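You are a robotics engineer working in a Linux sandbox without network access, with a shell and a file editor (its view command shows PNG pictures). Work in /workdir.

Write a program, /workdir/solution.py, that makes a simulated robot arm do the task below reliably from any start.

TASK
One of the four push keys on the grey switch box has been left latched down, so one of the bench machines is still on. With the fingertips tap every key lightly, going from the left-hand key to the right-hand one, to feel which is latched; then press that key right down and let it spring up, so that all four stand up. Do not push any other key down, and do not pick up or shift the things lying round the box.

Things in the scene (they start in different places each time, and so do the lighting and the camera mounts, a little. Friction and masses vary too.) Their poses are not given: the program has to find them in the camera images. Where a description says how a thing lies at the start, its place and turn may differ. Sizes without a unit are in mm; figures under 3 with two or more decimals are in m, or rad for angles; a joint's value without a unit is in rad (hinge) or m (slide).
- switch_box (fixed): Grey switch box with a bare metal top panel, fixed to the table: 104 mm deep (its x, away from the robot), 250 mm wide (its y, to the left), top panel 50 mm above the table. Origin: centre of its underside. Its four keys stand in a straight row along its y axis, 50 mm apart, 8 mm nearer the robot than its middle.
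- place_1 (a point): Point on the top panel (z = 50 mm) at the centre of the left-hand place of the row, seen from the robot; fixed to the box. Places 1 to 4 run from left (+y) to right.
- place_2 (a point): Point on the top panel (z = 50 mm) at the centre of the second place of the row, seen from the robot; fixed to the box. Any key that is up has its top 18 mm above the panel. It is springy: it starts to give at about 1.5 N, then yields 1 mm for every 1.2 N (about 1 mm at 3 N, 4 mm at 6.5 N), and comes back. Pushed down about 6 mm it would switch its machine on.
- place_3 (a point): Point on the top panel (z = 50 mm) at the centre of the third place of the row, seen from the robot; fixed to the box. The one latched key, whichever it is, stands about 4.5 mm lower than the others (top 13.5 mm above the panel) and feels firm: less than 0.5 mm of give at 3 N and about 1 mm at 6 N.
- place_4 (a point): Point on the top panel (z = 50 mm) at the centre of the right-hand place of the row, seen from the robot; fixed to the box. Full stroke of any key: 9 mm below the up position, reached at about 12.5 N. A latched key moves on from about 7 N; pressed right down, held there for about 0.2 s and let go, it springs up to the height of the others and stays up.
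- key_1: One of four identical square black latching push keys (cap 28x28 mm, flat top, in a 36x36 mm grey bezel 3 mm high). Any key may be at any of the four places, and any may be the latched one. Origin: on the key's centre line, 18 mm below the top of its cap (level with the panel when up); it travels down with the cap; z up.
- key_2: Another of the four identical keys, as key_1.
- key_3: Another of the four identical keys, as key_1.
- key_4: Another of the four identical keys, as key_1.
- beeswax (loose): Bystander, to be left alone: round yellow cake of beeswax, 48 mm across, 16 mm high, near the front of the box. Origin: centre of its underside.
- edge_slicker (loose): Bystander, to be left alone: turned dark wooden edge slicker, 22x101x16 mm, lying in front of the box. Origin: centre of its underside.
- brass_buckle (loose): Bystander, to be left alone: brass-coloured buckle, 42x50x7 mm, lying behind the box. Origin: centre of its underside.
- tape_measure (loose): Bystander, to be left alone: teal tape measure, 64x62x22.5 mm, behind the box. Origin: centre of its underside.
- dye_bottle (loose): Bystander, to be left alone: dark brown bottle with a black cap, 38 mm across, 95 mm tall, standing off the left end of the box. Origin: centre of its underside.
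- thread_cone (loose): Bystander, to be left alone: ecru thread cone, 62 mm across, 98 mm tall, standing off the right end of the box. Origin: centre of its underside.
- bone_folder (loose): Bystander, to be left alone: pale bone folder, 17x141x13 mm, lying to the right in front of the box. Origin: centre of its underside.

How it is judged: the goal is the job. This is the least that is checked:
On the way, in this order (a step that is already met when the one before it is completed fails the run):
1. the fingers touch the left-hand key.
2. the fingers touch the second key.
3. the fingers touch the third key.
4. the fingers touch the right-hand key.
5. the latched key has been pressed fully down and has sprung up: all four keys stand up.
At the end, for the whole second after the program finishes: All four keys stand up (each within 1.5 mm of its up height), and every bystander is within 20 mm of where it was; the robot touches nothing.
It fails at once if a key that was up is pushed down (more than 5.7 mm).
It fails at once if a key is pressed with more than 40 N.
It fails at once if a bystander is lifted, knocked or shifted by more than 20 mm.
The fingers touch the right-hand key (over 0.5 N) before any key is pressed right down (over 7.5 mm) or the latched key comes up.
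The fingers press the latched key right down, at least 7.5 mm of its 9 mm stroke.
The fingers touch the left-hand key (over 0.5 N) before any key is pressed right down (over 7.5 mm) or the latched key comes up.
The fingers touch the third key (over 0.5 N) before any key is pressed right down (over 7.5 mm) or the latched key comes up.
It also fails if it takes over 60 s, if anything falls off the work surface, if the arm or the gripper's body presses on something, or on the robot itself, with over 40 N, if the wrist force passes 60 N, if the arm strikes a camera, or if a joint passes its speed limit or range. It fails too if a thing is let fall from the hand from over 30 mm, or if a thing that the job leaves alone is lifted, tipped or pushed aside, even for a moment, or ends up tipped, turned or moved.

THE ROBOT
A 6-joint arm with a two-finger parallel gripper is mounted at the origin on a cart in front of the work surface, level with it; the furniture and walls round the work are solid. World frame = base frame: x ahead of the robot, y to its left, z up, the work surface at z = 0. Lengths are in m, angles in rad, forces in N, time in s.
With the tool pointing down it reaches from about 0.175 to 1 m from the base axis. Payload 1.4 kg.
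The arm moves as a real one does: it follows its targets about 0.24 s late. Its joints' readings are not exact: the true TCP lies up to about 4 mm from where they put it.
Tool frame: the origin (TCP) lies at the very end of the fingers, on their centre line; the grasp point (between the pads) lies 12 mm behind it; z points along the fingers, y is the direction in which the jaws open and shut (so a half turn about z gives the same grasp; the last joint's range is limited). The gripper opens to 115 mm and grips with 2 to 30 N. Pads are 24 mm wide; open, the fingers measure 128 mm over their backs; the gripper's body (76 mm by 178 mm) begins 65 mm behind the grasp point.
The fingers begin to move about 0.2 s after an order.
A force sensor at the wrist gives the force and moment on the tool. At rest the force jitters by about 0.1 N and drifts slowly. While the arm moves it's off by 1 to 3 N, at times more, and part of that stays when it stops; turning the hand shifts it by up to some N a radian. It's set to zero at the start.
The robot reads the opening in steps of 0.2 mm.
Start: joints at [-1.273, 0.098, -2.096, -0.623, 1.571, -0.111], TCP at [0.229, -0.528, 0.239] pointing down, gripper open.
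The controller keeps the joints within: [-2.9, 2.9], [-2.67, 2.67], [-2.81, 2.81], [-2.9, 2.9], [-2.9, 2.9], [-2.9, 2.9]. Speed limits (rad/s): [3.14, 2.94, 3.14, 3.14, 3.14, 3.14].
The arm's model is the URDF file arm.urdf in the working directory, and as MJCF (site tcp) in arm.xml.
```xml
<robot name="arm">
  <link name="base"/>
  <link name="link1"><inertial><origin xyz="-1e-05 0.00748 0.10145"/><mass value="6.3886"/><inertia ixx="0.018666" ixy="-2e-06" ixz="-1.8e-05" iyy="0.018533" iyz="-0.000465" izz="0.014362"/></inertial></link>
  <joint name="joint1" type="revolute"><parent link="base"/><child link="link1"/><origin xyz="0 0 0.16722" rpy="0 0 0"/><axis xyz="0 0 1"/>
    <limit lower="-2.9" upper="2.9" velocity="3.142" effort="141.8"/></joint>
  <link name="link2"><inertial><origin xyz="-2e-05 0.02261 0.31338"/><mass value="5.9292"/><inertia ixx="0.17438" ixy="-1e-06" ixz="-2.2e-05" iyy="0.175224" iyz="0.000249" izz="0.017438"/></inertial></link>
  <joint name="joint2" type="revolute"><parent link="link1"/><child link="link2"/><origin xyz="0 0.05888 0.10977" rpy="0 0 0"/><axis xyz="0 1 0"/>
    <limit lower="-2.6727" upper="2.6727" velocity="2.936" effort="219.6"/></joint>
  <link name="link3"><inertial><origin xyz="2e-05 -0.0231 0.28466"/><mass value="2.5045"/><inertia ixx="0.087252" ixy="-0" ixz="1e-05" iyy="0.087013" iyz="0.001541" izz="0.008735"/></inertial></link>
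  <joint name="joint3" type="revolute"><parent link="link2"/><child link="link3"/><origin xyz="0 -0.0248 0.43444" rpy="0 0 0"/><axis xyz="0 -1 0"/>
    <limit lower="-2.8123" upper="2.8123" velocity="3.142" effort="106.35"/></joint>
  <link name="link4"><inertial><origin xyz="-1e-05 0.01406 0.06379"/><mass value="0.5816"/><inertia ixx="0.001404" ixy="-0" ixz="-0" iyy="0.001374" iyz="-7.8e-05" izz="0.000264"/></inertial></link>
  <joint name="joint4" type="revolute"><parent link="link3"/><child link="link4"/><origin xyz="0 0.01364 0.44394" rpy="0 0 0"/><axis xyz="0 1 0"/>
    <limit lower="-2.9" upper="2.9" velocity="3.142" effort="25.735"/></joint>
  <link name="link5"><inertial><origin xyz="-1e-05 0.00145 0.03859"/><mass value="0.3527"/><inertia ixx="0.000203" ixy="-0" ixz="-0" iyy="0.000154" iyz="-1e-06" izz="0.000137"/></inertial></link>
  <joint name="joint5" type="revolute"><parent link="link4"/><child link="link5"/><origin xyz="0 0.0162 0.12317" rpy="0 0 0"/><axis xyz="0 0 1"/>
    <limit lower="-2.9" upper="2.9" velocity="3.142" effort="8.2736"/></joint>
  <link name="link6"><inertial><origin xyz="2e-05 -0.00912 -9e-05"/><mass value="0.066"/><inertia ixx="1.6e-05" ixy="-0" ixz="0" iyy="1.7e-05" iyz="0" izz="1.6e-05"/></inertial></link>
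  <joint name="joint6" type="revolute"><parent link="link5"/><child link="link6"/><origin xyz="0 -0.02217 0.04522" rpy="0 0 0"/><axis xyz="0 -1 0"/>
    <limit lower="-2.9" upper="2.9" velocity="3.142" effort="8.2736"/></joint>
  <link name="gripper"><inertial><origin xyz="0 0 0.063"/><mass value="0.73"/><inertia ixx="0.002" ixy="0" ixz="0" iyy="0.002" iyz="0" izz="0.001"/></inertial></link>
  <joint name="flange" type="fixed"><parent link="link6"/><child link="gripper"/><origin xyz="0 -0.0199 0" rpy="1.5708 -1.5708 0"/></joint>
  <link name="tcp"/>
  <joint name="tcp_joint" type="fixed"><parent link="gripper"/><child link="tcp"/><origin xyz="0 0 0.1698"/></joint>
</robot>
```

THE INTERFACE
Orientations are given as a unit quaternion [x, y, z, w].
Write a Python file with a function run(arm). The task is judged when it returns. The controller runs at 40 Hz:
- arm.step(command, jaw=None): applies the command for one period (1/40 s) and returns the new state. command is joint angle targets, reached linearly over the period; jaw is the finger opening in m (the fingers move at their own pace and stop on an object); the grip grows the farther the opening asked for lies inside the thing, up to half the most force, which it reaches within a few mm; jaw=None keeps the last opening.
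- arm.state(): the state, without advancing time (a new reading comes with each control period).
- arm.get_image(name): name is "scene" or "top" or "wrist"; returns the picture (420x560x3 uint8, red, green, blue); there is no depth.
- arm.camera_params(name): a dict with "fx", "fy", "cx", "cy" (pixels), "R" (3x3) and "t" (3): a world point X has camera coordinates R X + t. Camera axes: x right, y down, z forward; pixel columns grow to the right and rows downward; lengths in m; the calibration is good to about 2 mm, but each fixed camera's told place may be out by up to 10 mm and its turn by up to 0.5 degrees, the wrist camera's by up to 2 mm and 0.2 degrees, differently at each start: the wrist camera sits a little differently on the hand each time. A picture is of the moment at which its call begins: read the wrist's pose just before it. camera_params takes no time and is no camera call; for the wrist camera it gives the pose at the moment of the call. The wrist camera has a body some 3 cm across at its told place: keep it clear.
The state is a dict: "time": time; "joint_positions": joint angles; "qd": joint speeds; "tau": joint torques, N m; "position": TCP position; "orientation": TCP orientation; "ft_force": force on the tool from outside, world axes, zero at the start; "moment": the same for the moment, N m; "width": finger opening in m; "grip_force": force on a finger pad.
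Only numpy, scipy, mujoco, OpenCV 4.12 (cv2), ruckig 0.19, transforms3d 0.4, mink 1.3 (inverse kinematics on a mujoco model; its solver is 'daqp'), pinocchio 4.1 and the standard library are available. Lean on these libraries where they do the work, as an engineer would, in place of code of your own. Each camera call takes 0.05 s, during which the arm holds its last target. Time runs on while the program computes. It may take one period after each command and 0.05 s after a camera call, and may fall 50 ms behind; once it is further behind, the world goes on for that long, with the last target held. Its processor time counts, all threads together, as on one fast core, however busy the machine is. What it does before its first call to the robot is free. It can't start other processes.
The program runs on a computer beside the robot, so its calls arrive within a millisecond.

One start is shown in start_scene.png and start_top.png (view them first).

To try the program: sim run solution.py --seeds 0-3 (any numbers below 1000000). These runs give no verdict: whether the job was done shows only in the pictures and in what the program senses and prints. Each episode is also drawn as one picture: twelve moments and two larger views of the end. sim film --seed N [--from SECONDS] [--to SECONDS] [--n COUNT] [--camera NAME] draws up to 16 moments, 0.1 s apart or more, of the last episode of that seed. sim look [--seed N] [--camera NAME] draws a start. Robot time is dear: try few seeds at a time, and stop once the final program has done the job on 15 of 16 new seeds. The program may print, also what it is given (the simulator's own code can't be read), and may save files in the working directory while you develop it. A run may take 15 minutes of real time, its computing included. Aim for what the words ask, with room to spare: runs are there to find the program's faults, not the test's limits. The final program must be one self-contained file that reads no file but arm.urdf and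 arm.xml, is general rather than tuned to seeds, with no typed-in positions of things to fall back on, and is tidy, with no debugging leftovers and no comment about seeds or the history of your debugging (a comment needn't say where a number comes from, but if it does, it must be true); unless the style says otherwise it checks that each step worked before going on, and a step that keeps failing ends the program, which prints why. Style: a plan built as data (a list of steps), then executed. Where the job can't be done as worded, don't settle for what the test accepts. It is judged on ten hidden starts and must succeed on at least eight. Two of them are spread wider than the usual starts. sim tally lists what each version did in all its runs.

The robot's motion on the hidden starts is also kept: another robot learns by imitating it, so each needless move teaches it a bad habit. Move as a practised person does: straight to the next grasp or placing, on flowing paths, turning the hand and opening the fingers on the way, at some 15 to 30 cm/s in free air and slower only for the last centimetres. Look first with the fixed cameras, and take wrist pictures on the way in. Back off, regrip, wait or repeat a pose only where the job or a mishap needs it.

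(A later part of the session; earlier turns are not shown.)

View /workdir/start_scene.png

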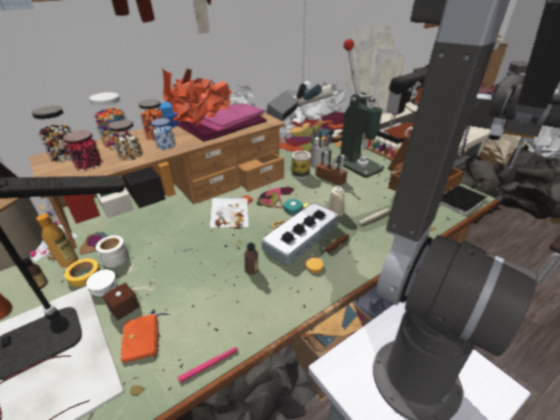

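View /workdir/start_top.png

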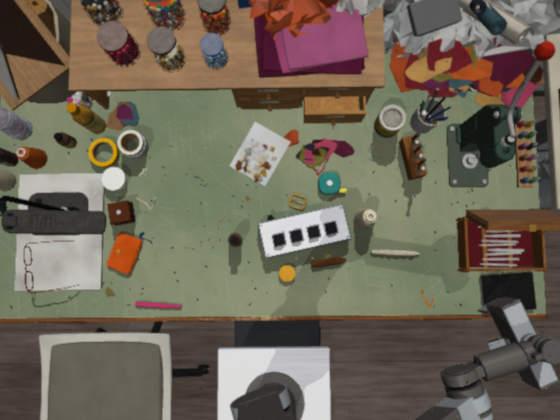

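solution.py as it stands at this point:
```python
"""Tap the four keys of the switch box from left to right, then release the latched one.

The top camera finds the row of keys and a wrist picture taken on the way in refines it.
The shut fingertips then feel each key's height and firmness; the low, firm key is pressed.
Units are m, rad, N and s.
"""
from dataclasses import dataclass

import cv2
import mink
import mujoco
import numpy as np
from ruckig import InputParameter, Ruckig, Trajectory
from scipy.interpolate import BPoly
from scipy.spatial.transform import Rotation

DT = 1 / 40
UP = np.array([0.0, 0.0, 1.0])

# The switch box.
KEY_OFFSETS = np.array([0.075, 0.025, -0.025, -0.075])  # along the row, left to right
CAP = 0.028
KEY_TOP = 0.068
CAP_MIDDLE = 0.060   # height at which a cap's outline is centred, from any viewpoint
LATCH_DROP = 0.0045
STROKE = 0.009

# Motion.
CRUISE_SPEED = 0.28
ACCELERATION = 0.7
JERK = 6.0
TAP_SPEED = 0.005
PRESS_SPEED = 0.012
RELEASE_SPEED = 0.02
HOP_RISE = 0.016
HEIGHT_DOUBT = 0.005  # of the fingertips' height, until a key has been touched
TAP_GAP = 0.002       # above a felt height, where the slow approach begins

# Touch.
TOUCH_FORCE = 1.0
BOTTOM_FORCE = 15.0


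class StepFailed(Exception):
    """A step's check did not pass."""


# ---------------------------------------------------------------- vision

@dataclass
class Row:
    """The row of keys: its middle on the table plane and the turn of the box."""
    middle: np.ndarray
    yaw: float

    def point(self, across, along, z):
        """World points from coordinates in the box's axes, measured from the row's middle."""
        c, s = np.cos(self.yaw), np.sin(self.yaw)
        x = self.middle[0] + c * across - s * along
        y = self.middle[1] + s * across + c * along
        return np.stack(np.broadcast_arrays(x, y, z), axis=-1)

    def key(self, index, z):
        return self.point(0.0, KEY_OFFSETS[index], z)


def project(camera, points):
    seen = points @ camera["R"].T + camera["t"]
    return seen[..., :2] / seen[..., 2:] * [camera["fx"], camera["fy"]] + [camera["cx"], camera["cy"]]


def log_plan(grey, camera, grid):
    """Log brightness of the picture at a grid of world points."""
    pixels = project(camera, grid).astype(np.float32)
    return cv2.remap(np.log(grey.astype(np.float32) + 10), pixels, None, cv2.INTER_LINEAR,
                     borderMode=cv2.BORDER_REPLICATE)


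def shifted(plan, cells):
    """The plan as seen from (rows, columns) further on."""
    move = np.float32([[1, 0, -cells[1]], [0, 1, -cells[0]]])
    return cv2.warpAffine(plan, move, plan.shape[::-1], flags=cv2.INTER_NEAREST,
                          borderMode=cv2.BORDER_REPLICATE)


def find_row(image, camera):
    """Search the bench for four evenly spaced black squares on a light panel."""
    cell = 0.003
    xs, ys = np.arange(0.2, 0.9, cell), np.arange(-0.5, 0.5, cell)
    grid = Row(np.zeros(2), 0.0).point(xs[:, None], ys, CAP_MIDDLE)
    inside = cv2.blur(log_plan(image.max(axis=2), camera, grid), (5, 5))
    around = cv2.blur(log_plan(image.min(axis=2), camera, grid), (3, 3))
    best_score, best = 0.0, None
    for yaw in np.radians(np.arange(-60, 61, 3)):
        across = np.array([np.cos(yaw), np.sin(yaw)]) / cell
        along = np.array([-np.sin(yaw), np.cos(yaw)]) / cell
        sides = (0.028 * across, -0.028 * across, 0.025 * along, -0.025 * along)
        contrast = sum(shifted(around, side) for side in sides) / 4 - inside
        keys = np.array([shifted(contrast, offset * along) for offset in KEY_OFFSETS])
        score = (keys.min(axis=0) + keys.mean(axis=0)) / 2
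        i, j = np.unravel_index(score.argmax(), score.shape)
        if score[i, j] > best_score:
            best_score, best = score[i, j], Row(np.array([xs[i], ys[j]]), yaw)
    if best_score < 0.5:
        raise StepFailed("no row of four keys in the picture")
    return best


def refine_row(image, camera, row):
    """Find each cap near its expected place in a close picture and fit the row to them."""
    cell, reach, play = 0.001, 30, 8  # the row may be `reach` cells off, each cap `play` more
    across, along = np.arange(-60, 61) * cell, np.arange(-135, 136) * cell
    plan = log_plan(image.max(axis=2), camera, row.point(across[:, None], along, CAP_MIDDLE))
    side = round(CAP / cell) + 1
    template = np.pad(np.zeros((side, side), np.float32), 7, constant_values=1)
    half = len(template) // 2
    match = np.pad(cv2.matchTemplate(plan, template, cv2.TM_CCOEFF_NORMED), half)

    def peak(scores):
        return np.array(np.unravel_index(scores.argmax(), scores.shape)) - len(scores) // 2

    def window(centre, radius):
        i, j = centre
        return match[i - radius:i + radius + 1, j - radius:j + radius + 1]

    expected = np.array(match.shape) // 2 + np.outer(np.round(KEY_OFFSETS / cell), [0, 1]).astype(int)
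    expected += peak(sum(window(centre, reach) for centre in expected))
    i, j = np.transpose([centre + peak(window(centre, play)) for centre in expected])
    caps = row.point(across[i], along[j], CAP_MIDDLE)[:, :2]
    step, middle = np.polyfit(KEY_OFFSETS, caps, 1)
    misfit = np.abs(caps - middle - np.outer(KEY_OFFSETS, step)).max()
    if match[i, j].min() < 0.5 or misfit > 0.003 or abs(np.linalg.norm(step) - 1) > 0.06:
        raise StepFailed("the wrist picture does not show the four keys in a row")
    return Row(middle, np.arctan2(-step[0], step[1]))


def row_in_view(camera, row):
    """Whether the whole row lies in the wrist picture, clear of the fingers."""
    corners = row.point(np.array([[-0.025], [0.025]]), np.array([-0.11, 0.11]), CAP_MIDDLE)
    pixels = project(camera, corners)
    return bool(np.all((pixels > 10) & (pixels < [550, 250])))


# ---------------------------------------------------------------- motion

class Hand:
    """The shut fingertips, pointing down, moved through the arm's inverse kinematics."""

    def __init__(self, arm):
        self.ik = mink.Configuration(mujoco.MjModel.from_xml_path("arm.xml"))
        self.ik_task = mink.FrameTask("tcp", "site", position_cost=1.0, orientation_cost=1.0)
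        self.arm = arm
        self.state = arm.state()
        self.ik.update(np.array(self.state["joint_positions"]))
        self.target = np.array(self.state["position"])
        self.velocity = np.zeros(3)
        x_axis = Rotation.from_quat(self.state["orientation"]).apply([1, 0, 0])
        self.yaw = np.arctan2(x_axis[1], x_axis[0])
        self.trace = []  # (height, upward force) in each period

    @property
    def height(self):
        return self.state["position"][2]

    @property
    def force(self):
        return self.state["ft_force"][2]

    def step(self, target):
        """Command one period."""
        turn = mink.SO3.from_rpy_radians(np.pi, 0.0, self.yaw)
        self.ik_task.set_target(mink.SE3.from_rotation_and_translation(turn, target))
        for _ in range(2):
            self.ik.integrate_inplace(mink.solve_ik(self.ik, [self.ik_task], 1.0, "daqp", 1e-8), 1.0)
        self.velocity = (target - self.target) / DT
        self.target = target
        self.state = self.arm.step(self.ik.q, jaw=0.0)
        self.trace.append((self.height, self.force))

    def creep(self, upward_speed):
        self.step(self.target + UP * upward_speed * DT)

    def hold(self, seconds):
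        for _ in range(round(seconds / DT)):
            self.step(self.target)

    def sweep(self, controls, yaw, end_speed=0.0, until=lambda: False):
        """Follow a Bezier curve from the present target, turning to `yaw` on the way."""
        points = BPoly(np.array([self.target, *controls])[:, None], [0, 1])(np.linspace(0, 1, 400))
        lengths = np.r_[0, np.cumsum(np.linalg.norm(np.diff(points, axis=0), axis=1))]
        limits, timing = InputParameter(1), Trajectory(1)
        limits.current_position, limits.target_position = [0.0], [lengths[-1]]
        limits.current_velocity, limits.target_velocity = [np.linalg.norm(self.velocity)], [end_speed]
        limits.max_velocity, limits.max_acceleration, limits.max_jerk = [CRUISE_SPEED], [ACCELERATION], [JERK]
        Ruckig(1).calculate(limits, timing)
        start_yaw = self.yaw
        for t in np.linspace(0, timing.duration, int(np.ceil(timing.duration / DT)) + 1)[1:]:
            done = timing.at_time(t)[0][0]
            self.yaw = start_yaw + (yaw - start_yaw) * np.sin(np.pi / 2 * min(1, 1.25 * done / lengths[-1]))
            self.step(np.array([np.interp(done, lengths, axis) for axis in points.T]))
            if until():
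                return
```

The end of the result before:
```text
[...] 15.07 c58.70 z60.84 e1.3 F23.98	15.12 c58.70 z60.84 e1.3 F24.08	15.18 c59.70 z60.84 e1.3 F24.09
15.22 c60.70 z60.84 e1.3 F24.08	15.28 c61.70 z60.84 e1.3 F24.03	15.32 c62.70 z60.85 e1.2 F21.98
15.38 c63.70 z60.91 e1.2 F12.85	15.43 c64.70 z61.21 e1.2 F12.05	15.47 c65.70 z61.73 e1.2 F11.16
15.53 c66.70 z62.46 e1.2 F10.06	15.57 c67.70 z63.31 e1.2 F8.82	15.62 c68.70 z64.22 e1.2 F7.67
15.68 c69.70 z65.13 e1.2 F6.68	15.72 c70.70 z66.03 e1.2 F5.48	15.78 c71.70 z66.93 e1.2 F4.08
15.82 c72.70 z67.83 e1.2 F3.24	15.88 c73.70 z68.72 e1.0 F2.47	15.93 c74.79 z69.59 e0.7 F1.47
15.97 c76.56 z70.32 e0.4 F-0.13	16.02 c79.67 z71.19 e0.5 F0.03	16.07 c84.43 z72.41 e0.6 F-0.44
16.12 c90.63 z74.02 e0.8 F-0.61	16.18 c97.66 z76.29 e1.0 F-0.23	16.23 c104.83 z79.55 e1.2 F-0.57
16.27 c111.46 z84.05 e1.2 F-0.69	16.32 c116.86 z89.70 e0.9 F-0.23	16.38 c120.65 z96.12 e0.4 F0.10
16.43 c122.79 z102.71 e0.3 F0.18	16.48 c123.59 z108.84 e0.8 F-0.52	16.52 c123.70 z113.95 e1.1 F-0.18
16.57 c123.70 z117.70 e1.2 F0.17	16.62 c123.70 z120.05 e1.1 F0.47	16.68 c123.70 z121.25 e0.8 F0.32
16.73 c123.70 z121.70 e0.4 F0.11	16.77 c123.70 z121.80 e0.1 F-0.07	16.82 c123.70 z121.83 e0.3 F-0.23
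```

```bash
cd /workdir; python3 - <<'E'
import sys,glob,pickle,numpy as np,mujoco,cv2
np.set_printoptions(precision=1,suppress=True,linewidth=200)
log,pics=pickle.load(open(sorted(glob.glob('dev/log_*'))[-1],'rb'))
m=mujoco.MjModel.from_xml_path('arm.xml');d=mujoco.MjData(m)
for q,s in log[::4]:
    if 13.6<=s['time']<=16 or 8.2<s['time']<9:
        d.qpos[:]=q;mujoco.mj_kinematics(m,d);c=d.site_xpos[0]*1e3;p=s['position']*1e3
        print('%.2f'%s['time'],p-c,s['ft_force'])
E
sim film --seed 1 --from 4.6 --to 17 --n 12 --camera wrist
```

```text
8.22 [0.1 0.  1.2] [0.2 0.7 0.3]
8.32 [0.2 0.  1.3] [-1.   0.6  1.8]
8.43 [0.2 0.  0.5] [-3.   0.3  4.4]
8.53 [0.2 0.  0.4] [-3.2  0.4  4.8]
8.62 [0.2 0.  0.4] [-3.3  0.3  5.2]
8.72 [0.2 0.  0.3] [-3.5  0.4  5.6]
8.82 [0.2 0.  0.3] [-3.7  0.3  5.8]
8.93 [ 0.2  0.1 -0.6] [-3.7  0.4  5.7]
13.62 [ 1.4 -4.2  4.1] [ 0.3  0.7 -0.1]
13.72 [ 0.7 -2.3  3.1] [ 0.2  0.7 -0.3]
13.82 [ 0.5 -1.4  2.9] [ 0.6  0.7 -0.5]
13.93 [ 0.5 -1.1  3.1] [-3.5 -0.9  4.9]
14.03 [ 0.5 -1.1  3.2] [-5.1 -2.1  7.3]
14.12 [ 0.5 -1.1  2.7] [-7.  -2.2 10.1]
14.22 [ 0.5 -1.1  2.3] [-7.6 -2.3 11.2]
14.32 [ 0.5 -1.1  2.2] [-8.3 -2.3 11.7]
14.43 [ 0.5 -1.1  2.1] [-8.6 -2.5 12. ]
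14.53 [ 0.5 -1.1  2.2] [-11.8  -2.5  15.8]
14.62 [ 0.6 -1.1  2.2] [-14.8  -2.8  20.2]
14.72 [ 0.6 -1.1  2.1] [-16.4  -2.9  22.4]
14.82 [ 0.6 -1.1  2.1] [-17.1  -3.1  23.4]
14.93 [ 0.6 -1.1  2.1] [-17.5  -3.1  23.8]
15.03 [ 0.6 -1.1  2.1] [-17.6  -3.1  23.9]
15.12 [ 0.6 -1.1  2.1] [-17.7  -3.1  24.1]
15.22 [ 0.6 -1.1  0.1] [-17.7  -3.1  24.1]
15.32 [ 0.6 -1.1 -1.9] [-16.1  -3.1  22. ]
15.43 [ 0.5 -1.1 -3.5] [-6.3 -2.9 12.1]
15.53 [ 0.4 -1.1 -4.2] [-4.8 -2.5 10.1]
15.62 [ 0.4 -1.1 -4.5] [-3.5 -2.7  7.7]
15.72 [ 0.4 -1.1 -4.7] [-1.6 -2.4  5.5]
15.82 [ 0.4 -1.1 -4.9] [ 0.1 -2.   3.2]
15.93 [ 0.1 -0.7 -5.2] [ 1.1 -0.4  1.5]
picture: /workdir/pics/part_0_1.png
```

View /workdir/pics/part_0_1.png

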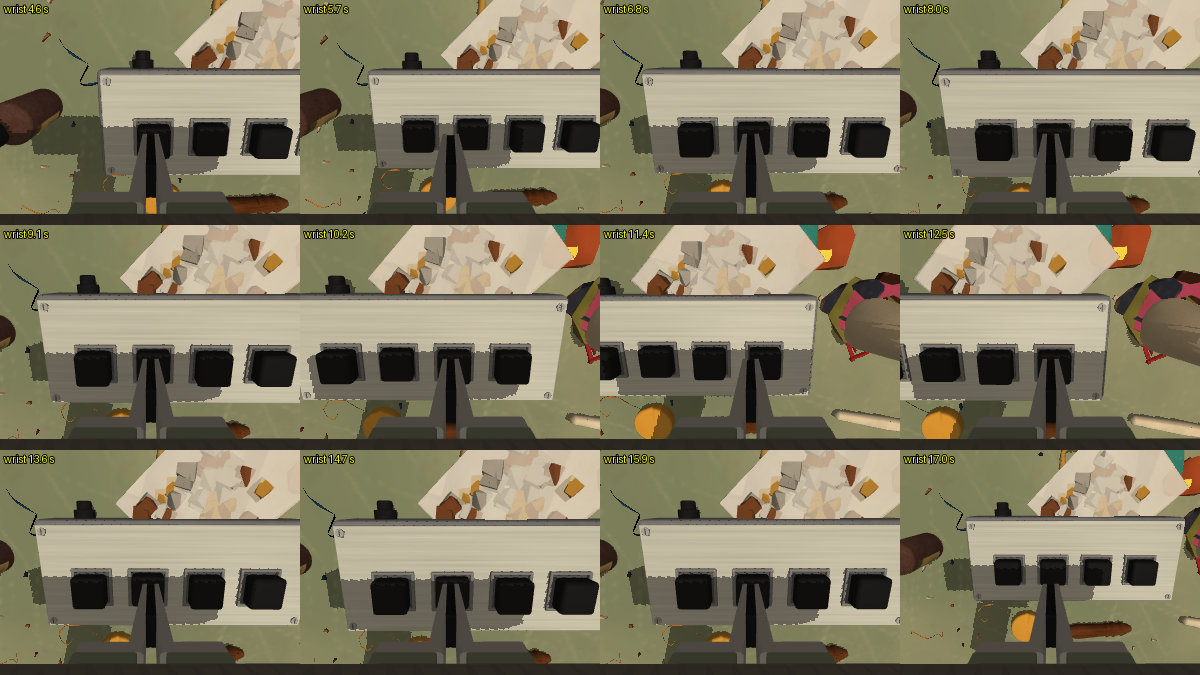

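```bash
cd /workdir; python3 - <<'E'
h=open('dev/head.py').read()
a=h.index('# The switch box.'); b=h.index('class StepFailed')
h=h[:a]+'''# The switch box.
KEY_OFFSETS = np.array([0.075, 0.025, -0.025, -0.075])  # along the row, left to right
CAP = 0.028
KEY_TOP = 0.068
CAP_MIDDLE = 0.060  # about half way up a cap, where its outline is centred
LATCH_DROP = 0.0045
STROKE = 0.009
PRELOAD = 1.5
SPRING_RATE = 1200.0

# Motion.
LAG = 0.24
CRUISE_SPEED = 0.28
ACCELERATION = 0.7
JERK = 6.0
TAP_SPEED = 0.005
PRESS_SPEED = 0.012
SEAT_SPEED = 0.0025   # on to the key's end stop
RELEASE_SPEED = 0.02
HEIGHT_DOUBT = 0.005  # of the fingertips' height, until a key has been touched
TAP_GAP = 0.002       # above a felt top, where a tap begins
PRESS_GAP = 0.004     # above the latched key, where the press begins
LOOK_HEIGHT = 0.17
PARK_HEIGHT = 0.12

# Touch.
TOUCH_FORCE = 1.0
FIRM_FORCE = 1.0      # a firm key resists by this much more than the spring alone
BOTTOM_FORCE = 14.0

ATTEMPTS = 3


'''+h[b:]
h=h.replace("from dataclasses import dataclass\n","from dataclasses import dataclass\nfrom typing import Callable\n")
h=h[:h.index('    def sweep(')]
h=h.replace("        self.trace = []  # (height, upward force) in each period\n","").replace("        self.trace.append((self.height, self.force))\n","")
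h=h.replace('''    def force(self):
''','''    def force(self):
        """Upward force reading, sensor offset included."""
''')
h=h.replace('''    def hold(self, seconds):
        for _ in range(round(seconds / DT)):
            self.step(self.target)
''','''    def halt(self, give_back, seconds):
        """Stop a descent, taking back some of the target's lead over the arm, and stay there."""
        target = self.target + UP * give_back
        forces = []
        for _ in range(round(seconds / DT)):
            self.step(target)
            forces.append(self.force)
        return forces
''')
h+='''    def arc_to(self, goal, yaw, end_speed=0.0, until=lambda: False):
        """Flow on from the present motion in one curve that comes down on `goal` from above."""
        way = goal - self.target
        rise = min(0.3 * np.linalg.norm(way[:2]), 0.025)
        depart = self.target + 0.15 * self.velocity
        depart[2] = max(depart[2], goal[2] + rise)
        arrive = goal + UP * max(rise, min(-way[2], 0.4 * np.linalg.norm(way)))
        curve = BPoly(np.array([self.target, depart, arrive, goal])[:, None], [0, 1])
        points = curve(np.linspace(0, 1, 400))
        lengths = np.r_[0, np.cumsum(np.linalg.norm(np.diff(points, axis=0), axis=1))]
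        start_yaw = self.yaw
        for done in progress(lengths[-1], np.linalg.norm(self.velocity), end_speed):
            turned = np.sin(np.pi / 2 * min(1.0, 1.25 * done / lengths[-1])) ** 2
            self.yaw = start_yaw + (yaw - start_yaw) * turned
            self.step(np.array([np.interp(done, lengths, axis) for axis in points.T]))
            if until():
                return


# ---------------------------------------------------------------- the job

@dataclass
class Feel:
    """What a tap told of a key."""
    top: float
    firmness: float  # resistance beyond that of a springy key
    zero: float      # force reading just before the touch


class Job:
    """The actions of the plan, and what they have found out so far."""

    def __init__(self, arm):
        self.arm = arm
        self.hand = Hand(arm)
        self.row = None
        self.felt = {}
        self.latched = None
        self.up_top = None

    def find_keys(self):
        camera = self.arm.camera_params("top")
        self.row = find_row(self.arm.get_image("top"), camera)

    def fly_in(self):
        """Head for the left-hand key until the wrist camera has the row in view."""
        def time_to_look():
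            return (row_in_view(self.arm.camera_params("wrist"), self.row)
                    or self.hand.target[2] < PARK_HEIGHT)
        self.hand.arc_to(self.row.key(0, self.tap_height()), self.row.yaw, until=time_to_look)

    def look_closely(self):
        camera = self.arm.camera_params("wrist")
        self.row = refine_row(self.arm.get_image("wrist"), camera, self.row)

    def hover_over_row(self):
        self.hand.arc_to(self.row.point(0.0, 0.0, LOOK_HEIGHT), self.row.yaw)
        self.hand.halt(0.0, 2 * LAG)

    def tap_height(self):
        """A height just clear of a key that is up, by what has been felt so far."""
        if not self.felt:
            return KEY_TOP + HEIGHT_DOUBT
        only_firm = all(feel.firmness > FIRM_FORCE for feel in self.felt.values())
        return max(feel.top for feel in self.felt.values()) + LATCH_DROP * only_firm + TAP_GAP

    def tap(self, index):
        """Come down on a key until it pushes back, noting its height and firmness."""
        hand = self.hand
        hand.arc_to(self.row.key(index, self.tap_height()), self.row.yaw, TAP_SPEED)
        for _ in range(round(LAG / DT)):  # the arm is still finishing the arc: the force is noisy
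            hand.creep(-TAP_SPEED)
        free = [hand.force]
        while hand.height > KEY_TOP - LATCH_DROP - HEIGHT_DOUBT:
            hand.creep(-TAP_SPEED)
            zero = np.median(free)
            if hand.force - zero < TOUCH_FORCE or len(free) < 3:
                free.append(hand.force)
                continue
            top = hand.height
            push = np.mean(hand.halt(TAP_SPEED * LAG / 2, 0.1)[-2:]) - zero
            if push > TOUCH_FORCE:
                springy = PRELOAD + SPRING_RATE * (top - hand.height)
                feel = self.felt[index] = Feel(top, push - springy, zero)
                print(f"key {index + 1}: top at {1000 * top:.1f} mm, tapped with {push:.1f} N, "
                      + ("firm" if feel.firmness > FIRM_FORCE else "springy"))
                return
        raise StepFailed("felt no key under the fingertips")

    def pick_latched(self):
        lowest, *others = sorted(self.felt, key=lambda index: self.felt[index].top)
        firmest = max(self.felt, key=lambda index: self.felt[index].firmness)
        tops = [self.felt[index].top for index in others]
        if lowest != firmest or min(tops) - self.felt[lowest].top < LATCH_DROP / 2:
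            raise StepFailed("no one key feels both lower and firmer than the rest")
        self.latched, self.up_top = lowest, np.median(tops)
        print(f"key {lowest + 1} is latched")

    def unlatch(self):
        """Press the latched key to its end stop, hold it, and feel it follow the fingers up."""
        hand, feel = self.hand, self.felt[self.latched]
        bottom = self.up_top - STROKE
        hand.arc_to(self.row.key(self.latched, feel.top + PRESS_GAP), self.row.yaw, PRESS_SPEED)
        while hand.force - feel.zero < BOTTOM_FORCE and hand.target[2] > bottom - 0.004:
            hand.creep(-PRESS_SPEED if hand.target[2] > bottom else -SEAT_SPEED)
        push = max(hand.halt(SEAT_SPEED * LAG / 2, 0.25)) - feel.zero
        print(f"pressed to {1000 * (self.up_top - hand.height):.1f} mm with {push:.1f} N")

        near_top = []
        while hand.height < self.up_top - 0.0005 and hand.target[2] < PARK_HEIGHT:
            hand.creep(RELEASE_SPEED)
            if hand.height > self.up_top - 0.0015:
                near_top.append(hand.force - feel.zero)
        if not near_top or np.mean(near_top) < TOUCH_FORCE:
            # In doubt, feel again: pressing a key that has come up would latch it anew.
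            self.tap(self.latched)
            if self.felt[self.latched].top < self.up_top - 0.0015:
                raise StepFailed("the key stayed down")
        print(f"key {self.latched + 1} has sprung up")

    def withdraw(self):
        hand = self.hand
        if hand.target[2] < PARK_HEIGHT:
            hand.arc_to(np.r_[hand.target[:2], PARK_HEIGHT], hand.yaw)
        hand.halt(0.0, LAG)
        if hand.height < KEY_TOP + 0.02:
            raise StepFailed("the fingers are not clear of the keys")


@dataclass
class Step:
    name: str
    action: Callable
    arguments: tuple = ()
    before_retry: tuple = ()


TAPS = tuple(Step(f"tap key {index + 1}", Job.tap, (index,)) for index in range(len(KEY_OFFSETS)))
PLAN = [
    Step("find the keys", Job.find_keys),
    Step("fly in", Job.fly_in),
    Step("look closely", Job.look_closely, before_retry=(Step("hover", Job.hover_over_row),)),
    *TAPS,
    Step("pick the latched key", Job.pick_latched, before_retry=TAPS),
    Step("unlatch it", Job.unlatch),
    Step("withdraw", Job.withdraw),
]


def execute(job, steps):
    """Do the steps in order, trying each a few times; raise StepFailed if one keeps failing."""
    for step in steps:
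        for attempt in range(1, ATTEMPTS + 1):
            try:
                step.action(job, *step.arguments)
                break
            except StepFailed as failure:
                if attempt == ATTEMPTS:
                    raise StepFailed(f"{step.name}: {failure}") from failure
                print(f"{step.name}: {failure}; trying again")
            execute(job, step.before_retry)


def run(arm):
    job = Job(arm)
    try:
        execute(job, PLAN)
        print("done: all four keys stand up")
    except StepFailed as failure:
        print(f"gave up at {failure}")
        with suppress(StepFailed):
            job.withdraw()
'''
h=h.replace("from dataclasses","from contextlib import suppress\nfrom dataclasses")
h=h.replace('''class Hand:''','''def progress(length, start_speed, end_speed):
    """Distance covered at each period of a jerk-limited move along a path."""
    move, timing = InputParameter(1), Trajectory(1)
    move.current_position, move.target_position = [0.0], [length]
    move.current_velocity, move.target_velocity = [start_speed], [end_speed]
    move.max_velocity, move.max_acceleration, move.max_jerk = [CRUISE_SPEED], [ACCELERATION], [JERK]
    Ruckig(1).calculate(move, timing)
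    times = np.linspace(0, timing.duration, int(np.ceil(timing.duration / DT)) + 1)
    return [timing.at_time(t)[0][0] for t in times[1:]]


class Hand:''')
open('solution.py','w').write(h)
E
cat > dev/mock.py <<'E'
import sys; sys.path.insert(0,'.')
import solution as S, numpy as np, mujoco, itertools, io, contextlib
from scipy.spatial.transform import Rotation as Ro
m=mujoco.MjModel.from_xml_path('arm.xml');d=mujoco.MjData(m)
Rc=np.array([[0,1,0],[-.9669,0,-.2552],[-.2552,0,.9669]]);pc=np.array([.0666,-.0027,-.1497])
class Arm:
    def __init__(s,row,lat,dz,sticky=0):
        s.q=np.array([-1.2734,.0986,-2.0972,-.6224,1.5708,-.1114]);s.buf=[s.q.copy()]*5;s.t=0;s.row=row;s.lat=lat;s.dz=dz;s.log=[];s.cmd=[];s.n=0;s.sticky=sticky;s.maxd=np.zeros(4);s.fk()
    def fk(s):
        d.qpos[:]=s.q;mujoco.mj_kinematics(m,d);s.p=d.site_xpos[0].copy();s.R=d.site_xmat[0].reshape(3,3).copy();s.F=0
        for k in range(4):
            if np.linalg.norm(s.p[:2]-s.row.key(k,0)[:2])<.022:
                x=(.068+s.dz-s.p[2])*1e3;x0=4.5 if k==s.lat else 0
                if x>x0:
                    f=lambda y:(min(6*(y-x0),1.5+1.2*y) if x0 else min(30*y,1.5+1.2*y))+max(0,y-9)*200
                    ys=np.linspace(x0,x,2000);y=ys[np.argmin([abs(f(y)-11*(x-y)) for y in ys])]
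                    s.F=f(y);s.p[2]+=(x-y)*1e-3;s.maxd[k]=max(s.maxd[k],y)
                    s.n=s.n+1 if y>8.5 else 0
                    if s.n==8 and k==s.lat:
                        if s.sticky: s.sticky-=1
                        else: s.lat=None
    def state(s): return dict(time=s.t,joint_positions=s.q,position=s.p,orientation=Ro.from_matrix(s.R).as_quat(),ft_force=np.array([0,0,s.F+.7+np.random.randn()*.15]))
    def step(s,q,jaw=None):
        s.buf.append(np.array(q));s.q=s.q+(s.buf.pop(0)-s.q)*.2;s.t+=.025
        d.qpos[:]=q;mujoco.mj_kinematics(m,d);s.cmd.append(d.site_xpos[0].copy());s.fk();s.log.append(np.r_[s.p,s.F,s.q]);return s.state()
    def camera_params(s,n):
        R=Rc@s.R.T;return dict(fx=375,fy=375,cx=279,cy=213,R=R,t=-R@(s.p+s.R@pc))
    def get_image(s,n):
        s.pic=(s.p.copy(),s.cmd[-1] if s.cmd else 0)
        if s.cmd: s.step(s.buf[-1]);s.step(s.buf[-1]);del s.cmd[-2:]
if __name__=='__main__':
  np.set_printoptions(precision=0,suppress=True)
  for i,(x,y,w) in enumerate(itertools.product((.4,.72),(-.28,0,.2),(-.6,.6))):
    row=S.Row(np.array([x,y]),w);a=Arm(row,i%4,np.random.uniform(-.004,.004),sticky=i==5)
    S.find_row=lambda *_:S.Row(row.middle+np.random.uniform(-.015,.015,2),w+.03);S.refine_row=lambda *_:row
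    o=io.StringIO()
    with contextlib.redirect_stdout(o): S.run(a)
    L=np.array(a.log);C=np.array(a.cmd);g=row.key(0,.073)
    print(x,y,w,'T%.1f'%a.t,'pic',(a.pic[0]-g)*1e3,(a.pic[1]-g)*1e3,'acc%.1f'%np.linalg.norm(np.diff(C,2,axis=0)*1600,axis=1).max(),'F%.0f'%L[:,3].max(),'q%.2f'%abs(L[:,4:]).max(),a.maxd,a.lat,o.getvalue().splitlines()[-1])
    if i==5: print(o.getvalue())
E
python3 dev/mock.py
```

```text
0.4 -0.28 -0.6 T13.7 pic [-67. -74. 116.] [-39. -27.  86.] acc1.2 F18 q2.41 [9. 1. 1. 1.] None done: all four keys stand up
0.4 -0.28 0.6 T13.7 pic [-31. -82. 109.] [-11. -34.  76.] acc1.2 F18 q2.58 [1. 9. 1. 1.] None done: all four keys stand up
0.4 0 -0.6 T14.4 pic [-21. -73.  79.] [ -5. -26.  43.] acc3.1 F18 q2.71 [1. 1. 9. 1.] None done: all four keys stand up
0.4 0 0.6 T13.0 pic [ -38. -132.  109.] [-29. -74.  87.] acc1.2 F18 q2.72 [1. 1. 1. 9.] None done: all four keys stand up
0.4 0.2 -0.6 T21.9 pic [-21. -65.  77.] [ -8. -12.  46.] acc5.3 F18 q2.66 [9. 4. 3. 1.] None done: all four keys stand up
0.4 0.2 0.6 T19.4 pic [ -29. -148.  101.] [-21. -88.  81.] acc1.9 F18 q2.70 [1. 9. 1. 1.] None done: all four keys stand up
key 1: top at 66.5 mm, tapped with 2.0 N, springy
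key 2: top at 61.8 mm, tapped with 3.4 N, firm
key 3: top at 66.5 mm, tapped with 1.9 N, springy
key 4: top at 66.5 mm, tapped with 2.1 N, springy
key 2 is latched
pressed to 9.0 mm with 18.3 N
key 2: top at 61.9 mm, tapped with 2.7 N, springy
unlatch it: the key stayed down; trying again
pressed to 9.0 mm with 18.2 N
key 2 has sprung up
done: all four keys stand up

0.72 -0.28 -0.6 T13.2 pic [-147.  -83.  118.] [-95. -51. 100.] acc1.2 F18 q2.11 [1. 1. 9. 1.] None done: all four keys stand up
0.72 -0.28 0.6 T12.9 pic [-66. -27.  83.] [-28.   2.  44.] acc3.1 F18 q2.14 [1. 1. 1. 9.] None done: all four keys stand up
0.72 0 -0.6 T15.4 pic [-110. -125.  105.] [-70. -80.  86.] acc1.2 F18 q2.23 [9. 1. 1. 1.] None done: all four keys stand up
0.72 0 0.6 T13.6 pic [-50. -70.  89.] [-15. -23.  63.] acc1.9 F18 q2.28 [1. 9. 1. 1.] None done: all four keys stand up
0.72 0.2 -0.6 T15.2 pic [ -75. -121.   95.] [-42. -71.  76.] acc1.2 F18 q2.31 [1. 1. 9. 1.] None done: all four keys stand up
0.72 0.2 0.6 T13.9 pic [ -64. -103.   85.] [-36. -51.  60.] acc1.2 F18 q2.38 [1. 1. 1. 9.] None done: all four keys stand up
```

```bash
cd /workdir; python3 - <<'E'
h=open('solution.py').read()
def rep(a,b):
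    global h
    assert h.count(a)==1,a
    h=h.replace(a,b)
rep('''        if not self.felt:
            return KEY_TOP + HEIGHT_DOUBT
        only_firm = all(feel.firmness > FIRM_FORCE for feel in self.felt.values())
        return max(feel.top for feel in self.felt.values()) + LATCH_DROP * only_firm + TAP_GAP
''','''        tops = [feel.top for feel in self.felt.values()]
        if len(tops) > 1:  # of any two keys, one is up
            return max(tops) + TAP_GAP
        return min([KEY_TOP + HEIGHT_DOUBT] + [top + LATCH_DROP + TAP_GAP for top in tops])
''')
rep('''                feel = self.felt[index] = Feel(top, push - springy, zero)
                print(f"key {index + 1}: top at {1000 * top:.1f} mm, tapped with {push:.1f} N, "
                      + ("firm" if feel.firmness > FIRM_FORCE else "springy"))
''','''                self.felt[index] = Feel(top, push - springy, zero)
                print(f"key {index + 1}: top at {1000 * top:.1f} mm, pushes back with {push:.1f} N")
''')
rep("FIRM_FORCE = 1.0      # a firm key resists by this much more than the spring alone\n","")
rep("HEIGHT_DOUBT = 0.005  #","HEIGHT_DOUBT = 0.006  #")
rep("self.row.key(0, self.tap_height()), self.row.yaw, until","self.row.key(0, FLY_IN_HEIGHT), self.row.yaw, until")
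rep("LOOK_HEIGHT = 0.17\n","FLY_IN_HEIGHT = 0.10  # leaves room to brake on the path that the wrist picture corrects\nLOOK_HEIGHT = 0.17\n")
open('solution.py','w').write(h)
E
sed -i "s/'q%.2f'%abs(L\[:,4:\]).max()/np.round(abs(L[:,4:]).max(0)*100)/" dev/mock.py; python3 dev/mock.py | grep '^0'
cat solution.py dev/wrap.py > dev/w.py; sim run dev/w.py --seeds 0,2,3
```

```text
0.4 -0.28 -0.6 T14.2 pic [ -81. -121.  135.] [-48. -72. 115.] acc1.2 F18 [127.  38. 241. 121. 157.  29.] [9. 1. 1. 1.] None done: all four keys stand up
0.4 -0.28 0.6 T14.8 pic [-47. -95. 127.] [-29. -43. 100.] acc1.2 F18 [127.  44. 258. 126. 157. 142.] [1. 9. 1. 1.] None done: all four keys stand up
0.4 0 -0.6 T15.7 pic [-28. -27.  81.] [-17.  11.  47.] acc1.8 F17 [127.  34. 271. 134. 157.  60.] [1. 1. 9. 1.] None done: all four keys stand up
0.4 0 0.6 T15.0 pic [ -24. -139.  119.] [-12. -81. 101.] acc1.2 F18 [127.  47. 271. 131. 157. 101.] [1. 1. 1. 9.] None done: all four keys stand up
0.4 0.2 -0.6 T15.4 pic [-26. -39.  78.] [-17.   3.  46.] acc1.5 F18 [127.  48. 266. 128. 157. 101.] [9. 1. 1. 1.] None done: all four keys stand up
0.4 0.2 0.6 T20.3 pic [ -25. -141.  112.] [-17. -80.  95.] acc1.9 F18 [127.  65. 269. 125. 157.  67.] [1. 9. 1. 1.] None done: all four keys stand up
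0.72 -0.28 -0.6 T13.2 pic [-148.  -92.  127.] [-95. -62. 112.] acc1.2 F18 [127.  77. 211.  82. 157.  24.] [1. 1. 9. 1.] None done: all four keys stand up
0.72 -0.28 0.6 T14.3 pic [-40. -36.  80.] [-13. -17.  43.] acc1.2 F17 [127.  86. 212.  89. 157. 116.] [1. 1. 1. 9.] None done: all four keys stand up
0.72 0 -0.6 T15.6 pic [-104. -126.  115.] [-63. -81. 100.] acc1.2 F18 [127.  75. 222.  94. 157.  60.] [9. 1. 1. 1.] None done: all four keys stand up
0.72 0 0.6 T14.1 pic [-54. -93. 103.] [-18. -46.  81.] acc1.2 F17 [127.  72. 227.  93. 157.  85.] [1. 9. 1. 1.] None done: all four keys stand up
0.72 0.2 -0.6 T14.7 pic [ -87. -123.  108.] [-54. -71.  93.] acc1.2 F18 [127.  79. 232.  91. 157.  85.] [1. 1. 9. 1.] None done: all four keys stand up
0.72 0.2 0.6 T13.9 pic [ -60. -102.  100.] [-31. -49.  80.] acc1.2 F18 [127.  75. 238.  86. 157.  59.] [1. 1. 1. 9.] None done: all four keys stand up
seed 0: ran (14.95 s)
  peaks (forces smoothed over 0.04 s; joint_speed as a share of its limit): {'wrist_N': 21.86, 'joint_speed': 0.2}
  printed:
    key 1: top at 69.7 mm, pushes back with 2.0 N
    key 2: top at 64.9 mm, pushes back with 4.6 N
    key 3: top at 69.8 mm, pushes back with 2.2 N
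    key 4: top at 69.8 mm, pushes back with 2.1 N
    key 2 is latched
    pressed to 9.1 mm with 19.1 N
    key 2 has sprung up
    done: all four keys stand up
    /workdir/dev/log_1799213468.315.pkl
seed 2: ran (14.4 s)
  peaks (forces smoothed over 0.04 s; joint_speed as a share of its limit): {'wrist_N': 23.43, 'joint_speed': 0.21}
  printed:
    key 1: top at 69.8 mm, pushes back with 2.3 N
    key 2: top at 69.8 mm, pushes back with 2.2 N
    key 3: top at 69.7 mm, pushes back with 2.1 N
    key 4: top at 64.9 mm, pushes back with 4.3 N
    key 4 is latched
    pressed to 9.1 mm with 19.8 N
    key 4 has sprung up
    done: all four keys stand up
    /workdir/dev/log_1799213468.221.pkl
seed 3: ran (14.37 s)
  peaks (forces smoothed over 0.04 s; joint_speed as a share of its limit): {'wrist_N': 23.07, 'joint_speed': 0.2}
  printed:
    key 1: top at 69.8 mm, pushes back with 2.0 N
    key 2: top at 69.8 mm, pushes back with 2.1 N
    key 3: top at 69.9 mm, pushes back with 2.1 N
    key 4: top at 65.0 mm, pushes back with 4.2 N
    key 4 is latched
    pressed to 9.0 mm with 18.3 N
    key 4 has sprung up
    done: all four keys stand up
    /workdir/dev/log_1799213467.560.pkl
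seed 0 drawn, picture: /workdir/pics/film_7_0.png
seed 2 drawn, picture: /workdir/pics/film_7_2.png
seed 3 drawn, picture: /workdir/pics/film_7_3.png
3 run
```

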